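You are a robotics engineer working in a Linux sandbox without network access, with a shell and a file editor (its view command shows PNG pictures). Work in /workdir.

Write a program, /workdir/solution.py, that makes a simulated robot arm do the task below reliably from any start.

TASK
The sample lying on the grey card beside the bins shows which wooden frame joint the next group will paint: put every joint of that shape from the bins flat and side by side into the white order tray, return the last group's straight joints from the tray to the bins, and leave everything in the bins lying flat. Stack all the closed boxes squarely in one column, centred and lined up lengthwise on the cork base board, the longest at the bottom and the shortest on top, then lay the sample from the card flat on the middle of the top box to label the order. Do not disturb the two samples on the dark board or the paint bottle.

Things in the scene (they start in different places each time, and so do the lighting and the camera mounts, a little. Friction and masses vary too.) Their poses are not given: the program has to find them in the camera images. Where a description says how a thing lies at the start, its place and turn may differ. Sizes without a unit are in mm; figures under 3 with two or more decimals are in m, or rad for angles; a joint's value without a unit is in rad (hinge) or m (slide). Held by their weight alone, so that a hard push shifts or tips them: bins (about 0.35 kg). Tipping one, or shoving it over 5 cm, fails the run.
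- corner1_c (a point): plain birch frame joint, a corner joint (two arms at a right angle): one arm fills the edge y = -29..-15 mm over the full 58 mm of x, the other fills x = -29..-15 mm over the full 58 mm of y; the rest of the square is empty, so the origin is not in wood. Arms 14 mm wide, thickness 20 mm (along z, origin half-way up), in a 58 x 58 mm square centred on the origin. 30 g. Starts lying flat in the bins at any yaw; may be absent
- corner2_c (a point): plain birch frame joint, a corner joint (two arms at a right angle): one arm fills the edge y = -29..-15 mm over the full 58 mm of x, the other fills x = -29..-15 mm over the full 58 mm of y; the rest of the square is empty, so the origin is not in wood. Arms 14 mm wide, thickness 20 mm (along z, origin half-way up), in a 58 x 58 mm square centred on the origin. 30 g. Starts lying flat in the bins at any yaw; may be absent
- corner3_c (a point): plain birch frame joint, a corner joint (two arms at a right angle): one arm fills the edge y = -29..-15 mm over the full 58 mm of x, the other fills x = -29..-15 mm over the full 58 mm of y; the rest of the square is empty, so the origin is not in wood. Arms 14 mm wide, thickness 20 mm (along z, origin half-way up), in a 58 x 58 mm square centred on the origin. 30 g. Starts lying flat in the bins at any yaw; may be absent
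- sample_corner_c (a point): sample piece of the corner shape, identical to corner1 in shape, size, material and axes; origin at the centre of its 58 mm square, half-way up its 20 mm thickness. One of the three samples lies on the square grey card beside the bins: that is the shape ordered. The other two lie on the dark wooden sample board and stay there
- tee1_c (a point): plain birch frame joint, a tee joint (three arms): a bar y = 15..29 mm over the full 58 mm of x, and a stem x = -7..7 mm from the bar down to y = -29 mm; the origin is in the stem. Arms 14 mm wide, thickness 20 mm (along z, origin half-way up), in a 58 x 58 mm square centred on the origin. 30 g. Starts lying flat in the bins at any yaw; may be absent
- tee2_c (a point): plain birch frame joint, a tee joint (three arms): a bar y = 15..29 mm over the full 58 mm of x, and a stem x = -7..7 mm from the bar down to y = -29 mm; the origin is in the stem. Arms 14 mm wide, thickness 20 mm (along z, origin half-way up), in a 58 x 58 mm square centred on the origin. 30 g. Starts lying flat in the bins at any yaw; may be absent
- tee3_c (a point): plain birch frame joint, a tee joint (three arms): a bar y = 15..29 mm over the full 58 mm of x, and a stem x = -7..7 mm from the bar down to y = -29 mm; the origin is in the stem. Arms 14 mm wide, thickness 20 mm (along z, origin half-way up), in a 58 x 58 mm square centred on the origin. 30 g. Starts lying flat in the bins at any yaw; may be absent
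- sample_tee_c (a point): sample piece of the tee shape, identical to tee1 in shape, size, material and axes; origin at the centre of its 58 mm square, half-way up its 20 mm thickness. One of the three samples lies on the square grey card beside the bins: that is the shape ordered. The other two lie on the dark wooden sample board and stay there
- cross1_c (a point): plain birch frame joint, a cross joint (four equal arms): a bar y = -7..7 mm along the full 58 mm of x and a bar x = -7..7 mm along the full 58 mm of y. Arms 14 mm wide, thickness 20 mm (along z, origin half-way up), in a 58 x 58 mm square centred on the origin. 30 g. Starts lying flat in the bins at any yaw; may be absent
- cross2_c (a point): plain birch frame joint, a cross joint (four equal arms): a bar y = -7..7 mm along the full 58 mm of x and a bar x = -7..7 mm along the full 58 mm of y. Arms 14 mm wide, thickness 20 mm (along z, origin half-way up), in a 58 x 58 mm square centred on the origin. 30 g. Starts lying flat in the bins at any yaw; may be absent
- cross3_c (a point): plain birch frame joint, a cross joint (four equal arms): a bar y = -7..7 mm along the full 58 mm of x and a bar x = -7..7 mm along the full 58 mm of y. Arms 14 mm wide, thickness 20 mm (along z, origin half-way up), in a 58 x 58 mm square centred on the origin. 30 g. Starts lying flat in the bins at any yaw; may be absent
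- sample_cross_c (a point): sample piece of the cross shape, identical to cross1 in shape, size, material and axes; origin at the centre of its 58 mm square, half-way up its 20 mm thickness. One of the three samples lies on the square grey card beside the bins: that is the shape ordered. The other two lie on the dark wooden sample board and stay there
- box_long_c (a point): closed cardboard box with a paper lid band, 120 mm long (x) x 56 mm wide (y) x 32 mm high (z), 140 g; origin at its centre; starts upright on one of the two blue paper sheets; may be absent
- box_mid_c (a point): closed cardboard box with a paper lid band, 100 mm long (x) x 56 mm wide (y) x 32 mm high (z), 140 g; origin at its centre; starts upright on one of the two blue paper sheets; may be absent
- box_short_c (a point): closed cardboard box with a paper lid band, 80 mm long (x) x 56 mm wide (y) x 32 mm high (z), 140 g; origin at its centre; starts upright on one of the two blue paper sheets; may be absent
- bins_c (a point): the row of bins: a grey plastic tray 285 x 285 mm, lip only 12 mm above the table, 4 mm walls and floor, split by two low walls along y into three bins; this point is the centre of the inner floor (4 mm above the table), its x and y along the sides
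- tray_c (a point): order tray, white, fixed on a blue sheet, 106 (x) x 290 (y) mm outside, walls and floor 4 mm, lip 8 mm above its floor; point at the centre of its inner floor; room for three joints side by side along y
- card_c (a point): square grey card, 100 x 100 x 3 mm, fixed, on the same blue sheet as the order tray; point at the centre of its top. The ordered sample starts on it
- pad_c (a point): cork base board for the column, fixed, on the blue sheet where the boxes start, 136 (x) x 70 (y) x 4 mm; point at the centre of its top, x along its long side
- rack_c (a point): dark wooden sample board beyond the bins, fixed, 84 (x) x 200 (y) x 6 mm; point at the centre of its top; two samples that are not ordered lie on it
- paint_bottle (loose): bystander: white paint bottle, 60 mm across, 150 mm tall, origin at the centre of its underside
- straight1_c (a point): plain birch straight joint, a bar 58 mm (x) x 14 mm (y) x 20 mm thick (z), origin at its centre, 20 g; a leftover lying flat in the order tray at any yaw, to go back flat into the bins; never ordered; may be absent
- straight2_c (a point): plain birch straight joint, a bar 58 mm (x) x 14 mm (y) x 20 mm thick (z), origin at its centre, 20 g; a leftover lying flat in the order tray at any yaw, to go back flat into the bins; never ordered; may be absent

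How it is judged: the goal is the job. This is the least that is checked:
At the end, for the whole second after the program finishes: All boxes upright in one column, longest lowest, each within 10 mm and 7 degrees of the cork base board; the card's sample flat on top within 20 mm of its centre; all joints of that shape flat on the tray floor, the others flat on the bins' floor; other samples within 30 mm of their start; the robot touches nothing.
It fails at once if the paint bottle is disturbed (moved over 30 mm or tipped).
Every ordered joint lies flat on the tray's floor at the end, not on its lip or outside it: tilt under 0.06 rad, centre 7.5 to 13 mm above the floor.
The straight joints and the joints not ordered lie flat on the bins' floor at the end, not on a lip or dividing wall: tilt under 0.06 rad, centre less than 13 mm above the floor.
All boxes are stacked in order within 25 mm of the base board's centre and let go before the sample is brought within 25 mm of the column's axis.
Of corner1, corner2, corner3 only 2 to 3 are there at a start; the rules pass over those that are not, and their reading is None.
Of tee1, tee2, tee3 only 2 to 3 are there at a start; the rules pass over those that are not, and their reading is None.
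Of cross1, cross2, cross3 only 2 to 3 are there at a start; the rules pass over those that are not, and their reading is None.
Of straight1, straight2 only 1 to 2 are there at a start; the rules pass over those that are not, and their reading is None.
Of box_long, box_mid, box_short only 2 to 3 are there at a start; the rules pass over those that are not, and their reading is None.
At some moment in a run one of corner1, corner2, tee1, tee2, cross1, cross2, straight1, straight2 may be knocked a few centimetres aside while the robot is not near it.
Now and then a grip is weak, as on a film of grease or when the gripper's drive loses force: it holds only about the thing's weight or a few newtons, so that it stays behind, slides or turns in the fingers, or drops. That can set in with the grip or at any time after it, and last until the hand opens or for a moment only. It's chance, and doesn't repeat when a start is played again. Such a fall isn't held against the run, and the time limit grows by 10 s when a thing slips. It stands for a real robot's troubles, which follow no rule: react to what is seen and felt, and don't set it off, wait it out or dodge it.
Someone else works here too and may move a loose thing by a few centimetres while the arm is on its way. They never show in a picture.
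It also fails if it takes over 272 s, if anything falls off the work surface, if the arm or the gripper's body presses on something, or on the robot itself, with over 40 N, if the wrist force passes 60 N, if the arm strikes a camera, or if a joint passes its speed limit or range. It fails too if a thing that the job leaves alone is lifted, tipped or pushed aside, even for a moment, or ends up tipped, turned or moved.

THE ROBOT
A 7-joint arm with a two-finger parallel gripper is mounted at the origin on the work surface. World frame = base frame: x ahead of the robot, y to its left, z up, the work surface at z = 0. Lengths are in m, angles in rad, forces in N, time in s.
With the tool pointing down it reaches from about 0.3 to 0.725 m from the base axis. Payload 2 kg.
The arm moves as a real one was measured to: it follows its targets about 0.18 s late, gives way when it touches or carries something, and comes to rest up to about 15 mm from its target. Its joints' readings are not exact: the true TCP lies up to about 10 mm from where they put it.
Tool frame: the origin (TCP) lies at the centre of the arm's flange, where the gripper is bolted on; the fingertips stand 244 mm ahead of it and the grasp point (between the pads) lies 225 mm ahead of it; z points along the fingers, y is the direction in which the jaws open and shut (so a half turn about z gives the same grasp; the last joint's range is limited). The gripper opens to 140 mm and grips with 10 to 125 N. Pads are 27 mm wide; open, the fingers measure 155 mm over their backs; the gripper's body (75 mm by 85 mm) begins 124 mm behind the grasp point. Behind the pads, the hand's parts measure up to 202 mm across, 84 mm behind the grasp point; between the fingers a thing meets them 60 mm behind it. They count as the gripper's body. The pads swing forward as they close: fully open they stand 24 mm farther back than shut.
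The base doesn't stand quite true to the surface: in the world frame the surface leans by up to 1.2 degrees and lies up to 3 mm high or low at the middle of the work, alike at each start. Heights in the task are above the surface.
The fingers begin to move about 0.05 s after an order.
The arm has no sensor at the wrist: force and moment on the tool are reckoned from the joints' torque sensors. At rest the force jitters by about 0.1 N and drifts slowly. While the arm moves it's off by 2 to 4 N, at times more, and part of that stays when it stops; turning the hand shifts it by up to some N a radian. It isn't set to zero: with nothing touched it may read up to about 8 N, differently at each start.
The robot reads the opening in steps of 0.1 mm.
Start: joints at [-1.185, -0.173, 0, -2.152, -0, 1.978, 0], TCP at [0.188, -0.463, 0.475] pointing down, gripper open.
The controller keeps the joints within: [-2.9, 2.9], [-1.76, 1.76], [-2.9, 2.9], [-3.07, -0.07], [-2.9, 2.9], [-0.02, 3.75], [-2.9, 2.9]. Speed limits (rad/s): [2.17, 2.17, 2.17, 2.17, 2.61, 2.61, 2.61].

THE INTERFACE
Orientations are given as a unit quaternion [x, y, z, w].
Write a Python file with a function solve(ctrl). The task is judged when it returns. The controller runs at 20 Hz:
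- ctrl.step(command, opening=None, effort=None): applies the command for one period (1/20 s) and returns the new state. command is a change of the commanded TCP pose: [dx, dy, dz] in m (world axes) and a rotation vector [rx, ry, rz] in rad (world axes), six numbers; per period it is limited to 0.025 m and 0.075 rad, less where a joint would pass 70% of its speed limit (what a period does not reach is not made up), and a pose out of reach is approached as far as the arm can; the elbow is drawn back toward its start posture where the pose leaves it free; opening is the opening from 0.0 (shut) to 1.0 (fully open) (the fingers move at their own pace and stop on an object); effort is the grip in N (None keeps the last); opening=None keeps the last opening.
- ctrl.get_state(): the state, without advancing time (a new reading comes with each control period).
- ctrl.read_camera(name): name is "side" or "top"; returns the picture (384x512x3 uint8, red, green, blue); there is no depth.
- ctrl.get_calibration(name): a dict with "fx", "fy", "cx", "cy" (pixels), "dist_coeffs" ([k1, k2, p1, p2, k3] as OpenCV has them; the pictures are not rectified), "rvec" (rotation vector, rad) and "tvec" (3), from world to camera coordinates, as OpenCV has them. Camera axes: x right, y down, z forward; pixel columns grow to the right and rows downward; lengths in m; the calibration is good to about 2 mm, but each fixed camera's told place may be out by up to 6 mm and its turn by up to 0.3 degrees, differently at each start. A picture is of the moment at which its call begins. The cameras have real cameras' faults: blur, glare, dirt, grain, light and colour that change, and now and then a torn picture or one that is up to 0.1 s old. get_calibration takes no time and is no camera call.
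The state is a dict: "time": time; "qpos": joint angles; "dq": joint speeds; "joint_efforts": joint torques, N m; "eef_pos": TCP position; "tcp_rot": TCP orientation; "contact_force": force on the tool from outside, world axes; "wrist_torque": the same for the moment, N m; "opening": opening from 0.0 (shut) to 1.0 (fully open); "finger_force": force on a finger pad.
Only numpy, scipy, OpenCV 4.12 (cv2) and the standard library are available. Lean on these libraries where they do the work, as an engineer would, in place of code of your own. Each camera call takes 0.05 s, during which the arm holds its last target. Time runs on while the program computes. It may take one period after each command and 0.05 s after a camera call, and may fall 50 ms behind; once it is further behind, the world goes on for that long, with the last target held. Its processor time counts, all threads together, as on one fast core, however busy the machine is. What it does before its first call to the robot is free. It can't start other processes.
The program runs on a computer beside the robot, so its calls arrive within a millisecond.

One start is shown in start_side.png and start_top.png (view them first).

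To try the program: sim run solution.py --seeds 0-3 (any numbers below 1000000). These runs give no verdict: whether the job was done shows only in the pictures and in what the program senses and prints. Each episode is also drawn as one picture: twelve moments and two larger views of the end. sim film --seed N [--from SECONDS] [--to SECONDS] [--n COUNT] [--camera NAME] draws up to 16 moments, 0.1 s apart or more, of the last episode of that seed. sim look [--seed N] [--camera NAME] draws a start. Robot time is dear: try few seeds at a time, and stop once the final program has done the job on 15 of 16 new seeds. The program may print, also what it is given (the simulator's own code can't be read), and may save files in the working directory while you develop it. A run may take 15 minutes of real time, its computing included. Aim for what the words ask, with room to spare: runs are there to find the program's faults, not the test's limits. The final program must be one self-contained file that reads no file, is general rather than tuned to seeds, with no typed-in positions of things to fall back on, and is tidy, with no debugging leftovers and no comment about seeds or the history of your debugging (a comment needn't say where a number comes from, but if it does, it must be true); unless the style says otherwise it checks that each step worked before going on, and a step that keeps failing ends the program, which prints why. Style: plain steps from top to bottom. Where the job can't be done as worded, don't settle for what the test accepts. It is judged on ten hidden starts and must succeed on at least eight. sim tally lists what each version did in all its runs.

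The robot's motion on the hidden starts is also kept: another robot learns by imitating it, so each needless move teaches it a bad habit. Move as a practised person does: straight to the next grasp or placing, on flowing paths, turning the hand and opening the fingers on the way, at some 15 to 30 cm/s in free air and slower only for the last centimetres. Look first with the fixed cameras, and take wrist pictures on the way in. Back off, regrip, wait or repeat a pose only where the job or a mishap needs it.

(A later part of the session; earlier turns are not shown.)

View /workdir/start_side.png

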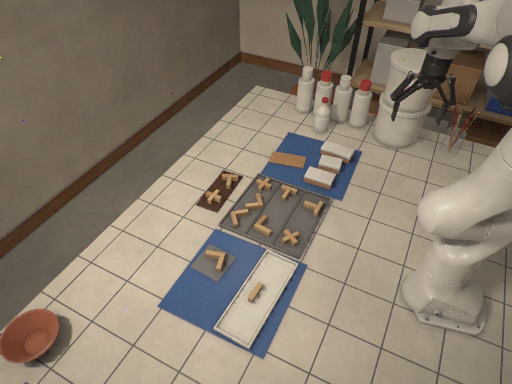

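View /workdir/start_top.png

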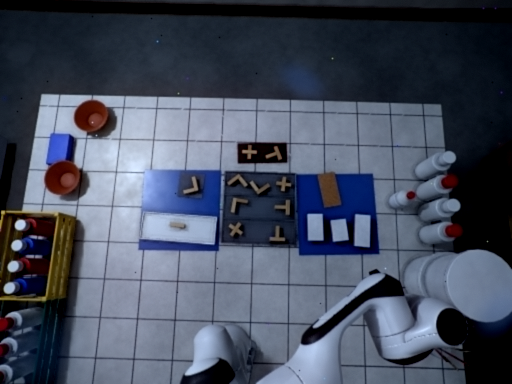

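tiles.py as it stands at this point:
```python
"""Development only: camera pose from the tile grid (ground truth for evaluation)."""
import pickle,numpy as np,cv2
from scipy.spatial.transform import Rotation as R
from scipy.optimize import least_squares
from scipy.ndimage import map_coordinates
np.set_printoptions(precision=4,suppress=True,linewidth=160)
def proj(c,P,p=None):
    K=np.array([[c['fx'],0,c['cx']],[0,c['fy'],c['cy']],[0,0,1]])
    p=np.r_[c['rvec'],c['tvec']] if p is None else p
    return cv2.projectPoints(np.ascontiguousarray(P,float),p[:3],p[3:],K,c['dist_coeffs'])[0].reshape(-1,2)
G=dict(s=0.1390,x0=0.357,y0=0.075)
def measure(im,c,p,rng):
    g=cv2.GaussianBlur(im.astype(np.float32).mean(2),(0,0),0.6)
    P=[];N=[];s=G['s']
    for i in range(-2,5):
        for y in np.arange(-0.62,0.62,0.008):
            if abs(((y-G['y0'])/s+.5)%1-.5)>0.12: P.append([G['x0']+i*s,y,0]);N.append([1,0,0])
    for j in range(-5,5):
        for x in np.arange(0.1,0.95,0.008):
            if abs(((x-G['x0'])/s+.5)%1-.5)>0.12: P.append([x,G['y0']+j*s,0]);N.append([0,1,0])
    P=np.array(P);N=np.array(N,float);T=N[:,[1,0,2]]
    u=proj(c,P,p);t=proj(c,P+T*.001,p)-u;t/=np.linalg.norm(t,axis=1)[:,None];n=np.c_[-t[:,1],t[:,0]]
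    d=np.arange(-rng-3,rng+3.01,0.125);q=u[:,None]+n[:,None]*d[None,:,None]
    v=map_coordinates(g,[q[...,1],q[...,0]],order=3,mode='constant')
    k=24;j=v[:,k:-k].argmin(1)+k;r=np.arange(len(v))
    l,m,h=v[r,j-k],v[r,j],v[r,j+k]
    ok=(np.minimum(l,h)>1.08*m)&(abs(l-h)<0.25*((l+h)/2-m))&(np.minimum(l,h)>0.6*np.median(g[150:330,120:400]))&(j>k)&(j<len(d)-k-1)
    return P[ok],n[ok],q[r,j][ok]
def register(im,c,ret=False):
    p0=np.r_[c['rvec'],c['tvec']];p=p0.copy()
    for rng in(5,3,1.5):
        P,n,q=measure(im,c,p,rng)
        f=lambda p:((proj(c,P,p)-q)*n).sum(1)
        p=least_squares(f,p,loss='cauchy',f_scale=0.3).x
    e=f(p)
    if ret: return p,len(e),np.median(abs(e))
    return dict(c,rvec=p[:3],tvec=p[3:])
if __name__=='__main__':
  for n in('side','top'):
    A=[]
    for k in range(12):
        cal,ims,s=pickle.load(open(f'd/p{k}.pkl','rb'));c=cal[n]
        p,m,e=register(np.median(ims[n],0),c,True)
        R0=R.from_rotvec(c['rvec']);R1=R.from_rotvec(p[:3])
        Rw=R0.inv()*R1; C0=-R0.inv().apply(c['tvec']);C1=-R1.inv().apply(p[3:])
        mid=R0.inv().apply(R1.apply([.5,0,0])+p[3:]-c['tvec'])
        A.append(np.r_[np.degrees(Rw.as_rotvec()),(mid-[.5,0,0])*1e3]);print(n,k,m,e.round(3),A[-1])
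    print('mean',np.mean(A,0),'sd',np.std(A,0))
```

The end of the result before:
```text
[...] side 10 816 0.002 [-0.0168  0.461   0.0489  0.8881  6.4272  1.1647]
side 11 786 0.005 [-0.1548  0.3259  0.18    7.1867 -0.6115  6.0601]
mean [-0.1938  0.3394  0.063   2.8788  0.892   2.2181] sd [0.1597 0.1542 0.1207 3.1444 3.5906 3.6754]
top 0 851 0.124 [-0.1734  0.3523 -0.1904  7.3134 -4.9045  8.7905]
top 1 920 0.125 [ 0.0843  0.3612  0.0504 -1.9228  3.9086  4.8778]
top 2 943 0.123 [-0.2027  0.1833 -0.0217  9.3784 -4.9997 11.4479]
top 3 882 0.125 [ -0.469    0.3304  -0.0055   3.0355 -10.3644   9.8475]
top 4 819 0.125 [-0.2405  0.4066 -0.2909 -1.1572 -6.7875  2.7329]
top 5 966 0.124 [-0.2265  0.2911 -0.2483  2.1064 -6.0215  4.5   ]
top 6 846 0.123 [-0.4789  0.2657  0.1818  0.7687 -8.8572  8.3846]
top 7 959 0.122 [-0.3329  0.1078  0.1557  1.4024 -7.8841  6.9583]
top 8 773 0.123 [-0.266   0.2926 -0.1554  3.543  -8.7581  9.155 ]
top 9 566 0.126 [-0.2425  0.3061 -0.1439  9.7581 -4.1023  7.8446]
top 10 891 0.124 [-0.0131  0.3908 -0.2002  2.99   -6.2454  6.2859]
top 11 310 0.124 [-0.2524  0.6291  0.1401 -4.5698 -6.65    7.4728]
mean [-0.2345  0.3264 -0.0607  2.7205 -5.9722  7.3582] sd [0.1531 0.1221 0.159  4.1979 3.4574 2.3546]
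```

```bash
cd /workdir; sed -i 's/G=dict(s=0.1390,x0=0.357,y0=0.075)/G=dict(s=0.1400,x0=0.36,y0=0.07)/; s/0.125);q=/0.0625);q=/; s/k=24;j/k=48;j/' tiles.py; python3 tiles.py
cat > kin.py <<'E'
import numpy as np
DH=[(0,.333,0),(0,0,-np.pi/2),(0,.316,np.pi/2),(.0825,0,np.pi/2),(-.0825,.384,-np.pi/2),(0,0,np.pi/2),(.088,.107,np.pi/2)]
def fk(q):
    T=np.eye(4);out=[]
    for (a,d,al),t in zip(DH,q):
        ca,sa,c,s=np.cos(al),np.sin(al),np.cos(t),np.sin(t)
        T=T@np.array([[c,-s,0,a],[s*ca,c*ca,-sa,-sa*d],[s*sa,c*sa,ca,ca*d],[0,0,0,1]]);out.append(T)
    return out
if __name__=='__main__':
    import pickle
    from scipy.spatial.transform import Rotation as R
    cal,log,shots,touch=pickle.load(open('e/e0.pkl','rb'))
    for s,_ in shots[::4]:
        T=fk(s['qpos'])[-1];print(T[:3,3]-s['eef_pos'],R.from_matrix(T[:3,:3].T@R.from_quat(s['tcp_rot']).as_matrix()).as_rotvec(),s['opening'])
E
python3 kin.py
```

```text
side 0 851 0.061 [-0.0973  0.5829  0.0047 -2.2902  0.3853 -8.3712]
side 1 841 0.062 [-0.288   0.4493 -0.0769 -0.8372 -2.1027 -6.0221]
side 2 904 0.062 [-0.1258  0.0295  0.1442  9.238   5.4425 -4.8514]
side 3 809 0.062 [-0.547   0.2539 -0.0858  0.2263 -0.1435  0.3141]
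side 4 770 0.062 [-0.0855  0.4499  0.1409  0.4635  0.2682 -8.1728]
side 5 870 0.062 [-0.0912  0.2583  0.0912  0.8123  0.4615 -3.3107]
side 6 744 0.062 [-0.2849  0.1058 -0.1022  0.9295  3.1486  0.179 ]
side 7 866 0.062 [-0.2566  0.3017  0.2094  1.6527  3.1006 -2.0698]
side 8 775 0.062 [-0.3921  0.4081 -0.06   -2.6427 -6.6014 -1.2696]
side 9 812 0.061 [  0.0224   0.4624   0.2622   1.8406   5.7335 -11.826 ]
side 10 808 0.062 [-0.02    0.4668  0.0455 -0.963   6.8927 -5.3967]
side 11 773 0.062 [-0.1542  0.3232  0.1803  5.4334 -0.0586 -0.5595]
mean [-0.1934  0.341   0.0628  1.1553  1.3772 -4.2797] sd [0.1581 0.1543 0.1212 3.1703 3.5966 3.6874]
top 0 841 0.123 [-0.1705  0.3522 -0.1914  4.8827  1.2653 -0.9192]
top 1 922 0.124 [ 0.0786  0.359   0.0495 -4.3255 10.0637 -4.9923]
top 2 934 0.064 [-0.201   0.1793 -0.0203  7.0067  0.9719  1.5035]
top 3 868 0.124 [-0.4696  0.3244 -0.0041  0.5023 -4.3312 -0.0593]
top 4 811 0.124 [-0.2404  0.4052 -0.2891 -3.5266 -0.6058 -7.1483]
top 5 963 0.123 [-0.2187  0.2933 -0.2488 -0.2794 -0.0269 -5.2852]
top 6 846 0.123 [-0.4748  0.2706  0.1839 -1.8783 -2.7329 -1.4704]
top 7 955 0.124 [-0.338   0.1076  0.1552 -0.974  -1.7721 -2.8271]
top 8 756 0.066 [-0.2736  0.295  -0.1565  1.0077 -2.7568 -0.7027]
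top 9 544 0.125 [-0.246   0.2805 -0.1421  7.3435  1.9756 -2.1274]
top 10 875 0.124 [-0.0206  0.3916 -0.2019  0.4051 -0.104  -3.6159]
top 11 308 0.125 [-0.2487  0.685   0.1491 -6.9386 -0.585  -2.3373]
mean [-0.2353  0.3286 -0.0597  0.2688  0.1135 -2.4985] sd [0.1513 0.1346 0.1601 4.196  3.4793 2.3429]
[ 2.14100868e-08 -5.30969213e-08 -3.39999518e-05] [ 1.78637471e-15 -2.48281972e-17 -1.54086868e-16] 1.0
[-4.03553750e-07 -3.11858618e-07 -3.39961746e-05] [1.43973910e-15 9.00274056e-16 4.58613501e-16] -0.0
[-2.83199916e-07  2.06276845e-07 -3.39981948e-05] [ 1.39527363e-15  1.08209769e-15 -1.35210415e-16] -0.0
[-2.10894765e-07 -3.24520460e-07 -3.39977971e-05] [ 1.54071545e-15 -4.10150654e-16  5.55682294e-16] 0.0
[-4.76559265e-07 -2.35665164e-07 -3.39958432e-05] [ 1.67390476e-15 -5.78489877e-16 -8.09404671e-17] 0.6
[-4.69997840e-07 -1.72479296e-07 -3.39963138e-05] [ 1.18902381e-15  1.31998839e-15 -2.58706092e-18] 1.0
```

```bash
cd /workdir; sed -i 's/x0=0.36,y0=0.07/x0=0.3607,y0=0.0707/' tiles.py; cat > fing.py <<'E'
import pickle,numpy as np,cv2,itertools
from scipy.spatial.transform import Rotation as R
from tiles import *
def retreat(g):
    s0=-0.049; return 0.1*(np.sqrt(1-s0*s0)-np.sqrt(1-(s0+g/0.2)**2))
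def parts(gap):
    zt=0.244-retreat(gap); pads=[];ups=[]
    for sg in(-1,1):
        pads.append(np.array([[x,sg*(gap/2+y),zt-z] for x in(-.0135,.0135) for y in(0,.0075) for z in(0,.06)]))
        ups.append(np.array([[x,sg*y,z] for x in(-.019,.019) for y,z in[(gap/2,zt-.03),(gap/2+.014,zt-.03),(gap/2+.03,zt-.055),(.066+.2*gap,.12),(0,.10)]]))
    return pads,ups
def sil(polys,o,n,S=8):
    m=np.zeros((n*S,n*S),np.uint8)
    for p in polys: cv2.fillConvexPoly(m,cv2.convexHull(np.round(((p-o+.5)*S-.5)*16).astype(np.int32)),255,8,4)
    return cv2.resize(m,(n,n),interpolation=cv2.INTER_AREA)/255.
def fit(im,bg,c,s,vis=None):
    Rm=R.from_quat(s['tcp_rot']).as_matrix();gap=s['opening']*.14
    pads,ups=parts(gap);W=lambda P:proj(c,P@Rm.T+s['eef_pos'])
    tip=W(np.array([[0,0,.244-retreat(gap)]]))[0];n=72;o=np.round(tip-n/2).astype(int)
    if o.min()<0 or o[1]+n>384: return None
    I=im[o[1]:o[1]+n,o[0]:o[0]+n].astype(float);B=bg[o[1]:o[1]+n,o[0]:o[0]+n].astype(float)
    pp=[W(p) for p in pads];uu=[W(p) for p in ups]
    def cost(d,ret=False):
        a=cv2.GaussianBlur(sil([p+d for p in pp],o,n),(0,0),.5);u=sil([p+d for p in uu],o,n)
        m=(cv2.dilate((a>.5).astype(np.uint8),np.ones((5,5)))>0)&(cv2.dilate((u>.1).astype(np.uint8),np.ones((3,3)))==0)
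        return a,m
    def res(a,m):
        e=0;t=0
        for k in range(3):
            A=np.c_[a[m],(1-a[m])*B[...,k][m]];y=I[...,k][m];r=y-A@np.linalg.lstsq(A,y,rcond=None)[0];e+=r@r;t+=y.var()*len(y)
        return e/t
    a,m=cost(np.zeros(2))
    if m.sum()<30: return None
    best=min((res(np.roll(a,(j,i),(0,1)),np.roll(m,(j,i),(0,1)))+ (I[np.roll(m&(a>.8),(j,i),(0,1))].mean()/B[np.roll(m&(a>.8),(j,i),(0,1))].mean()),i,j) for i in range(-7,8) for j in range(-7,8))
    d=np.array(best[1:],float);m=cost(d)[1]
    from scipy.optimize import minimize
    r=minimize(lambda d:res(cost(d)[0],m),d,method='Nelder-Mead',options=dict(initial_simplex=d+np.array([[0,0],[.6,0],[0,.6]]),xatol=.03,fatol=1e-3));d=r.x
    if vis is not None:
        v=cv2.resize(I.astype(np.uint8),None,fx=5,fy=5,interpolation=cv2.INTER_CUBIC)
        for P,col in((pp,(0,255,0)),(uu,(255,255,0))):
            for p in P: cv2.polylines(v,[cv2.convexHull(np.round((p+d-o+.5)*5-.5).astype(np.int32))],True,col)
        cv2.putText(v,'%.2f %.2f r%.2f'%(*d,r.fun),(4,14),0,.5,(255,0,0));vis.append(v)
    return tip+d,d,r.fun,m.sum()
if __name__=='__main__':
  import sys,os
  for k in sys.argv[1:]:
    cal,log,shots,touch=pickle.load(open(f'e/e{k}.pkl','rb'))
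    bg=np.mean(shots[0][1]['side'],0);c=register(bg,cal['side']);vis=[];out=[]
    for s,ims in shots[1:]:
        r=fit(np.mean(ims['side'],0),bg,c,s,vis)
        if r: print(s['eef_pos'],s['opening'],r[1],round(r[2],3),r[3]);out.append((c,s,r))
    pickle.dump(out,open(f'f{k}.pkl','wb'))
    while len(vis)%5: vis.append(vis[0]*0)
    cv2.imwrite(f'g{k}.png',np.vstack([np.hstack(vis[i:i+5]) for i in range(0,len(vis),5)])[...,::-1])
E
python3 fing.py 0 1
```

View /workdir/g0.png

```text
[ 0.3013 -0.3324  0.3127] 0.39999999999999997 [-0.9522  1.4743] 0.088 135
[ 0.3019 -0.3321  0.2467] 0.0 [-0.3294  1.5407] 0.037 68
[ 0.5959 -0.2712  0.3109] 0.39999999999999997 [-0.6966  1.736 ] 0.064 114
[ 0.5995 -0.273   0.2494] -0.0 [-0.5416  1.9593] 0.034 72
[ 0.3168 -0.1066  0.3087] 0.39999999999999997 [-0.0411  1.5039] 0.08 97
[ 0.3126 -0.1046  0.2452] 0.0 [0.7291 1.4349] 0.044 77
[0.3265 0.1383 0.3102] 0.39999999999999997 [1.8297 1.124 ] 0.05 136
[0.3347 0.1401 0.2441] -0.0 [1.7074 0.65  ] 0.022 61
[0.4955 0.1375 0.3099] 0.39999999999999997 [1.2568 1.3393] 0.048 94
[0.5009 0.139  0.2442] 0.0 [1.2999 1.1239] 0.024 49
[0.6749 0.1405 0.3109] 0.39999999999999997 [0.5223 1.4785] 0.033 170
[0.6787 0.1407 0.2443] 0.0 [0.4181 1.5221] 0.033 72
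[0.5469 0.4458 0.3109] 0.39999999999999997 [1.566  2.1289] 0.12 98
[0.4589 0.1623 0.2973] 1.0 [1.2127 0.973 ] 0.033 155
[0.459  0.1623 0.2972] 0.6 [1.2072 1.1373] 0.031 145
[0.459  0.1623 0.2972] 0.3 [1.2949 1.1374] 0.041 108
[0.4582 0.1647 0.2973] 0.3 [1.6476 1.1453] 0.037 117
[0.4582 0.1647 0.2973] 0.6 [1.4809 1.1433] 0.056 150
[0.4582 0.1647 0.2972] 1.0 [1.4853 1.166 ] 0.044 152
[0.4581 0.1647 0.2972] 0.6 [1.4773 1.2689] 0.08 79
[0.4589 0.1622 0.2971] 0.6 [1.3482 1.1702] 0.021 73
[ 0.3013 -0.3324  0.3127] 0.39999999999999997 [-0.6694  1.6487] 0.052 134
[ 0.3019 -0.3322  0.2468] -0.0 [-0.2194  1.5954] 0.056 68
[ 0.5959 -0.2712  0.3109] 0.39999999999999997 [-0.1635  1.6656] 0.04 116
[ 0.5995 -0.273   0.2494] -0.0 [-0.2561  1.8743] 0.052 68
[ 0.3168 -0.1066  0.3087] 0.39999999999999997 [0.2854 1.5331] 0.038 89
[ 0.3125 -0.1046  0.2452] 0.0 [0.8297 1.3646] 0.05 73
[0.3265 0.1383 0.3102] 0.39999999999999997 [1.8175 1.0816] 0.031 117
[0.3347 0.1401 0.2441] -0.0 [1.7885 0.5793] 0.041 54
[0.4955 0.1375 0.3099] 0.39999999999999997 [1.115  1.2523] 0.217 79
[0.5009 0.1389 0.2443] 0.0 [1.3129 0.9617] 0.069 45
[0.6749 0.1405 0.3109] 0.39999999999999997 [0.6539 1.6557] 0.041 152
[0.6788 0.1407 0.2443] 0.0 [0.8121 1.4151] 0.141 66
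[0.5469 0.4458 0.3109] 0.39999999999999997 [1.5278 1.9379] 0.016 80
[0.4589 0.1623 0.2973] 1.0 [1.2679 1.0114] 0.027 145
[0.4589 0.1623 0.2972] 0.6 [1.2255 1.1029] 0.032 126
[0.4589 0.1623 0.2972] 0.3 [1.3711 1.0879] 0.041 101
[0.4582 0.1647 0.2973] 0.3 [1.6383 0.8619] 0.032 108
[0.4582 0.1647 0.2973] 0.6 [1.3028 1.2593] 0.057 138
[0.4582 0.1647 0.2973] 1.0 [1.6437 1.0781] 0.041 133
[0.4581 0.1647 0.2972] 0.6 [1.3707 1.2325] 0.056 82
[0.4589 0.1622 0.2971] 0.6 [1.503  1.1461] 0.024 70
```

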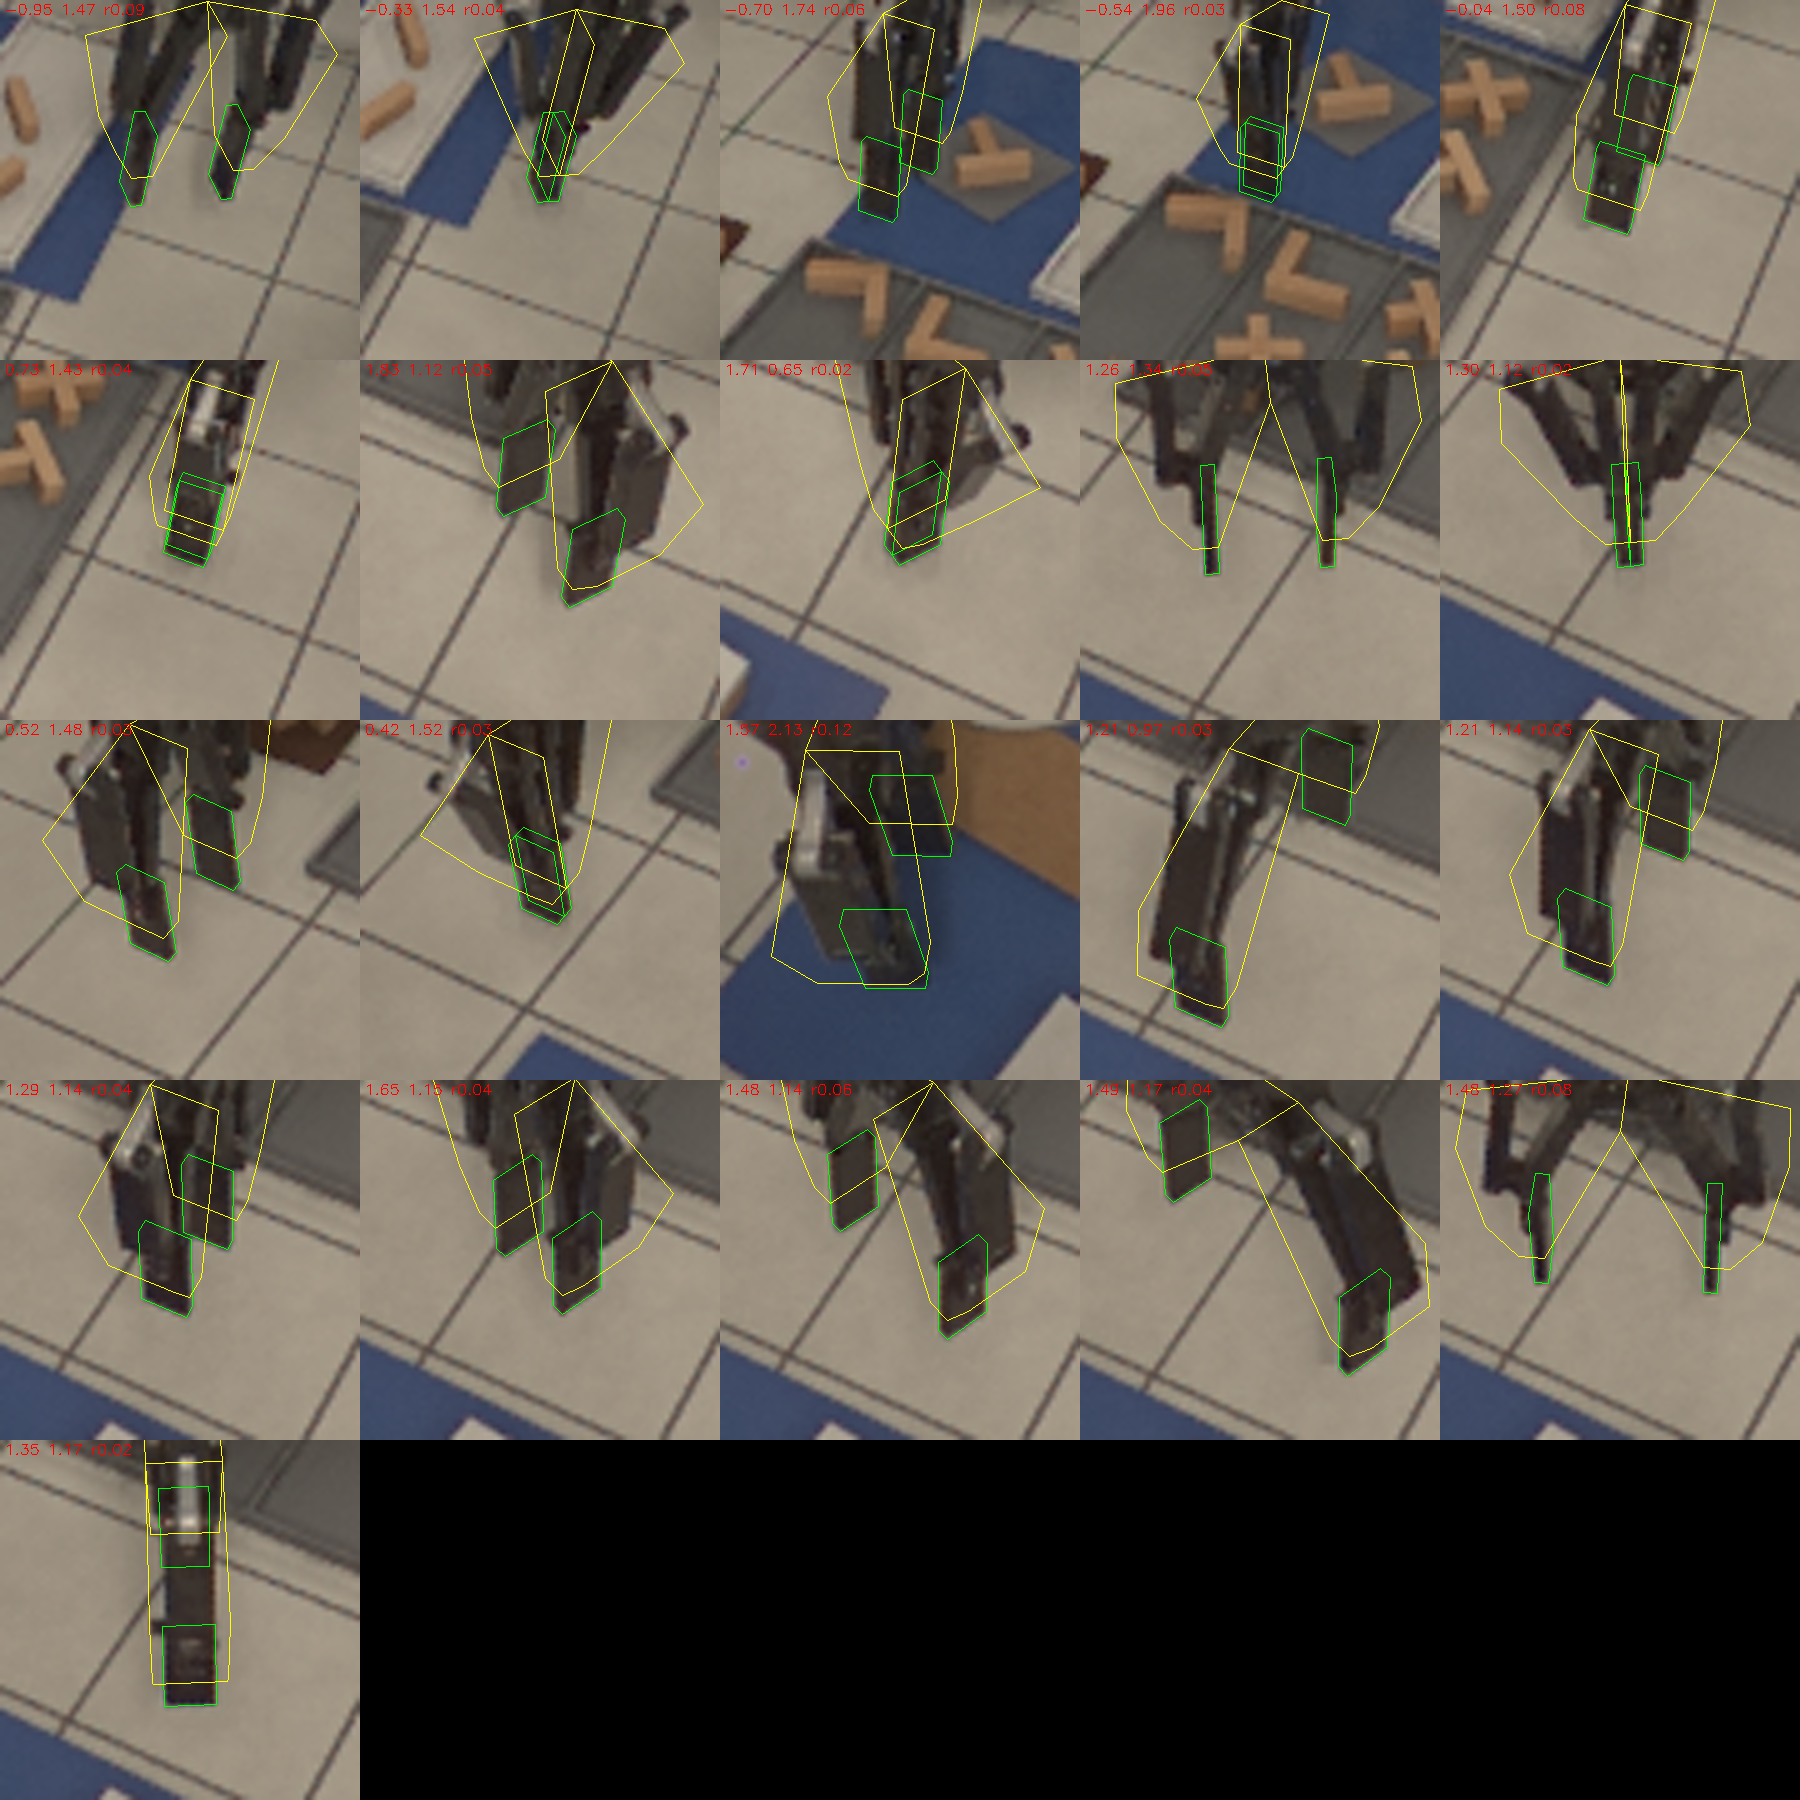

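```bash
cd /workdir; cat > calib.py <<'E'
import pickle,numpy as np,sys
from tiles import *
from kin import fk
from fing import retreat
obs=[];tch=[]
for k in sys.argv[1:]:
    obs+=pickle.load(open(f'f{k}.pkl','rb'))
    cal,log,shots,touch=pickle.load(open(f'e/e{k}.pkl','rb'))
    for i in touch:
        j=i-1
        while log[j-1][1]['finger_force']>0: j-=1
        tch.append(log[j][1])
def pose(p,q):
    T=fk(q+p[:7])[-1];L=R.from_rotvec([p[7],p[8],0]).inv()
    return L.apply(T[:3,3]-[.5,0,p[9]])+[.5,0,0]+[p[10],p[11],0],L.as_matrix()@T[:3,:3]
def f(p,split=False):
    a=[];b=[]
    for c,s,r in obs:
        P,M=pose(p,s['qpos']);a.append(proj(c,[P+M[:,2]*(.244+p[12]-retreat(s['opening']*.14))])[0]-r[0])
    for s in tch:
        P,M=pose(p,s['qpos']);b.append((P+M[:,2]*.244)[2]-abs(M[2,0])*.0135-abs(M[2,1])*.0075)
    a=np.array(a);b=np.array(b)
    if split: return a,b
    return np.r_[a.ravel()/.2,b/.0002,p[:7]/.01,(p[7:9]-np.radians([-.214,.335]))/.0005,(p[9]+.003)/.001,p[10:12]/.001,p[12]/.001]
r=least_squares(f,np.zeros(13),loss='soft_l1',x_scale=.001);p=r.x
print(np.round(p,5).tolist());print('sd',np.sqrt(np.diag(np.linalg.inv(r.jac.T@r.jac))))
a,b=f(p,True);print(a.std(0),a.T.round(1),b*1e3)
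for s in tch[:7]:
    P,M=pose(p,s['qpos']);M0=fk(s['qpos'])[-1];print(s['eef_pos'],(P+M[:,2]*.244-M0[:3,3]-M0[:3,2]*.244)*1e3,np.degrees(R.from_matrix(M@M0[:3,:3].T).as_rotvec()))
E
python3 calib.py 0 1
```

```text
[0.0133, 0.00781, -0.00826, -0.01246, 0.00556, 0.01402, -0.00018, -0.00364, 0.00589, -0.00617, 0.00083, -6e-05, -0.00033]
sd [0.0049 0.0015 0.0034 0.0027 0.0059 0.005  0.01   0.0004 0.0005 0.0006 0.0004 0.0006 0.0007]
[0.1684 0.1032] [[ 0.3 -0.   0.2  0.3  0.3 -0.1 -0.3  0.1 -0.1  0.1 -0.1  0.2  0.1  0.2  0.2  0.1 -0.2 -0.1 -0.  -0.1  0.1  0.1 -0.1 -0.3  0.  -0.  -0.2 -0.4  0.   0.   0.
  -0.2 -0.2  0.1  0.1  0.1 -0.  -0.3  0.1 -0.2  0.  -0.1]
 [ 0.1  0.1  0.  -0.3  0.1  0.  -0.1  0.1 -0.  -0.   0.3  0.1 -0.   0.1 -0.  -0.  -0.  -0.  -0.  -0.1 -0.  -0.1 -0.   0.1 -0.2 -0.   0.1 -0.1  0.1  0.   0.1
   0.   0.1  0.1 -0.  -0.1 -0.   0.2 -0.2  0.  -0.1 -0. ]] [-0.2573  1.6636  0.3052 -0.0321 -0.8218 -1.5924  1.0726 -0.2537  1.6446  0.2979 -0.0205 -0.8318 -1.6094  1.0495]
[ 0.3018 -0.3323  0.2469] [-0.9989  6.0054 -2.7793] [ 0.5738 -0.2048  0.0186]
[ 0.5995 -0.2729  0.2494] [-1.7307  5.6744 -3.5174] [ 0.3885 -0.0094  0.1779]
[ 0.3126 -0.1046  0.2452] [-3.8623  4.4553 -0.7276] [ 0.5698 -0.0894  0.0228]
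[0.3347 0.14   0.2441] [-5.5479  0.0423  0.0725] [ 0.278   0.0615 -0.0053]
[0.5009 0.1388 0.2442] [-5.2399  1.1677 -0.7707] [0.1842 0.0321 0.039 ]
[0.6788 0.1402 0.2445] [-4.3947  3.3286 -1.9395] [0.1112 0.0171 0.2082]
[0.5495 0.4485 0.2471] [-5.4681  0.9143 -1.8365] [-0.0431 -0.0641  0.2422]
```

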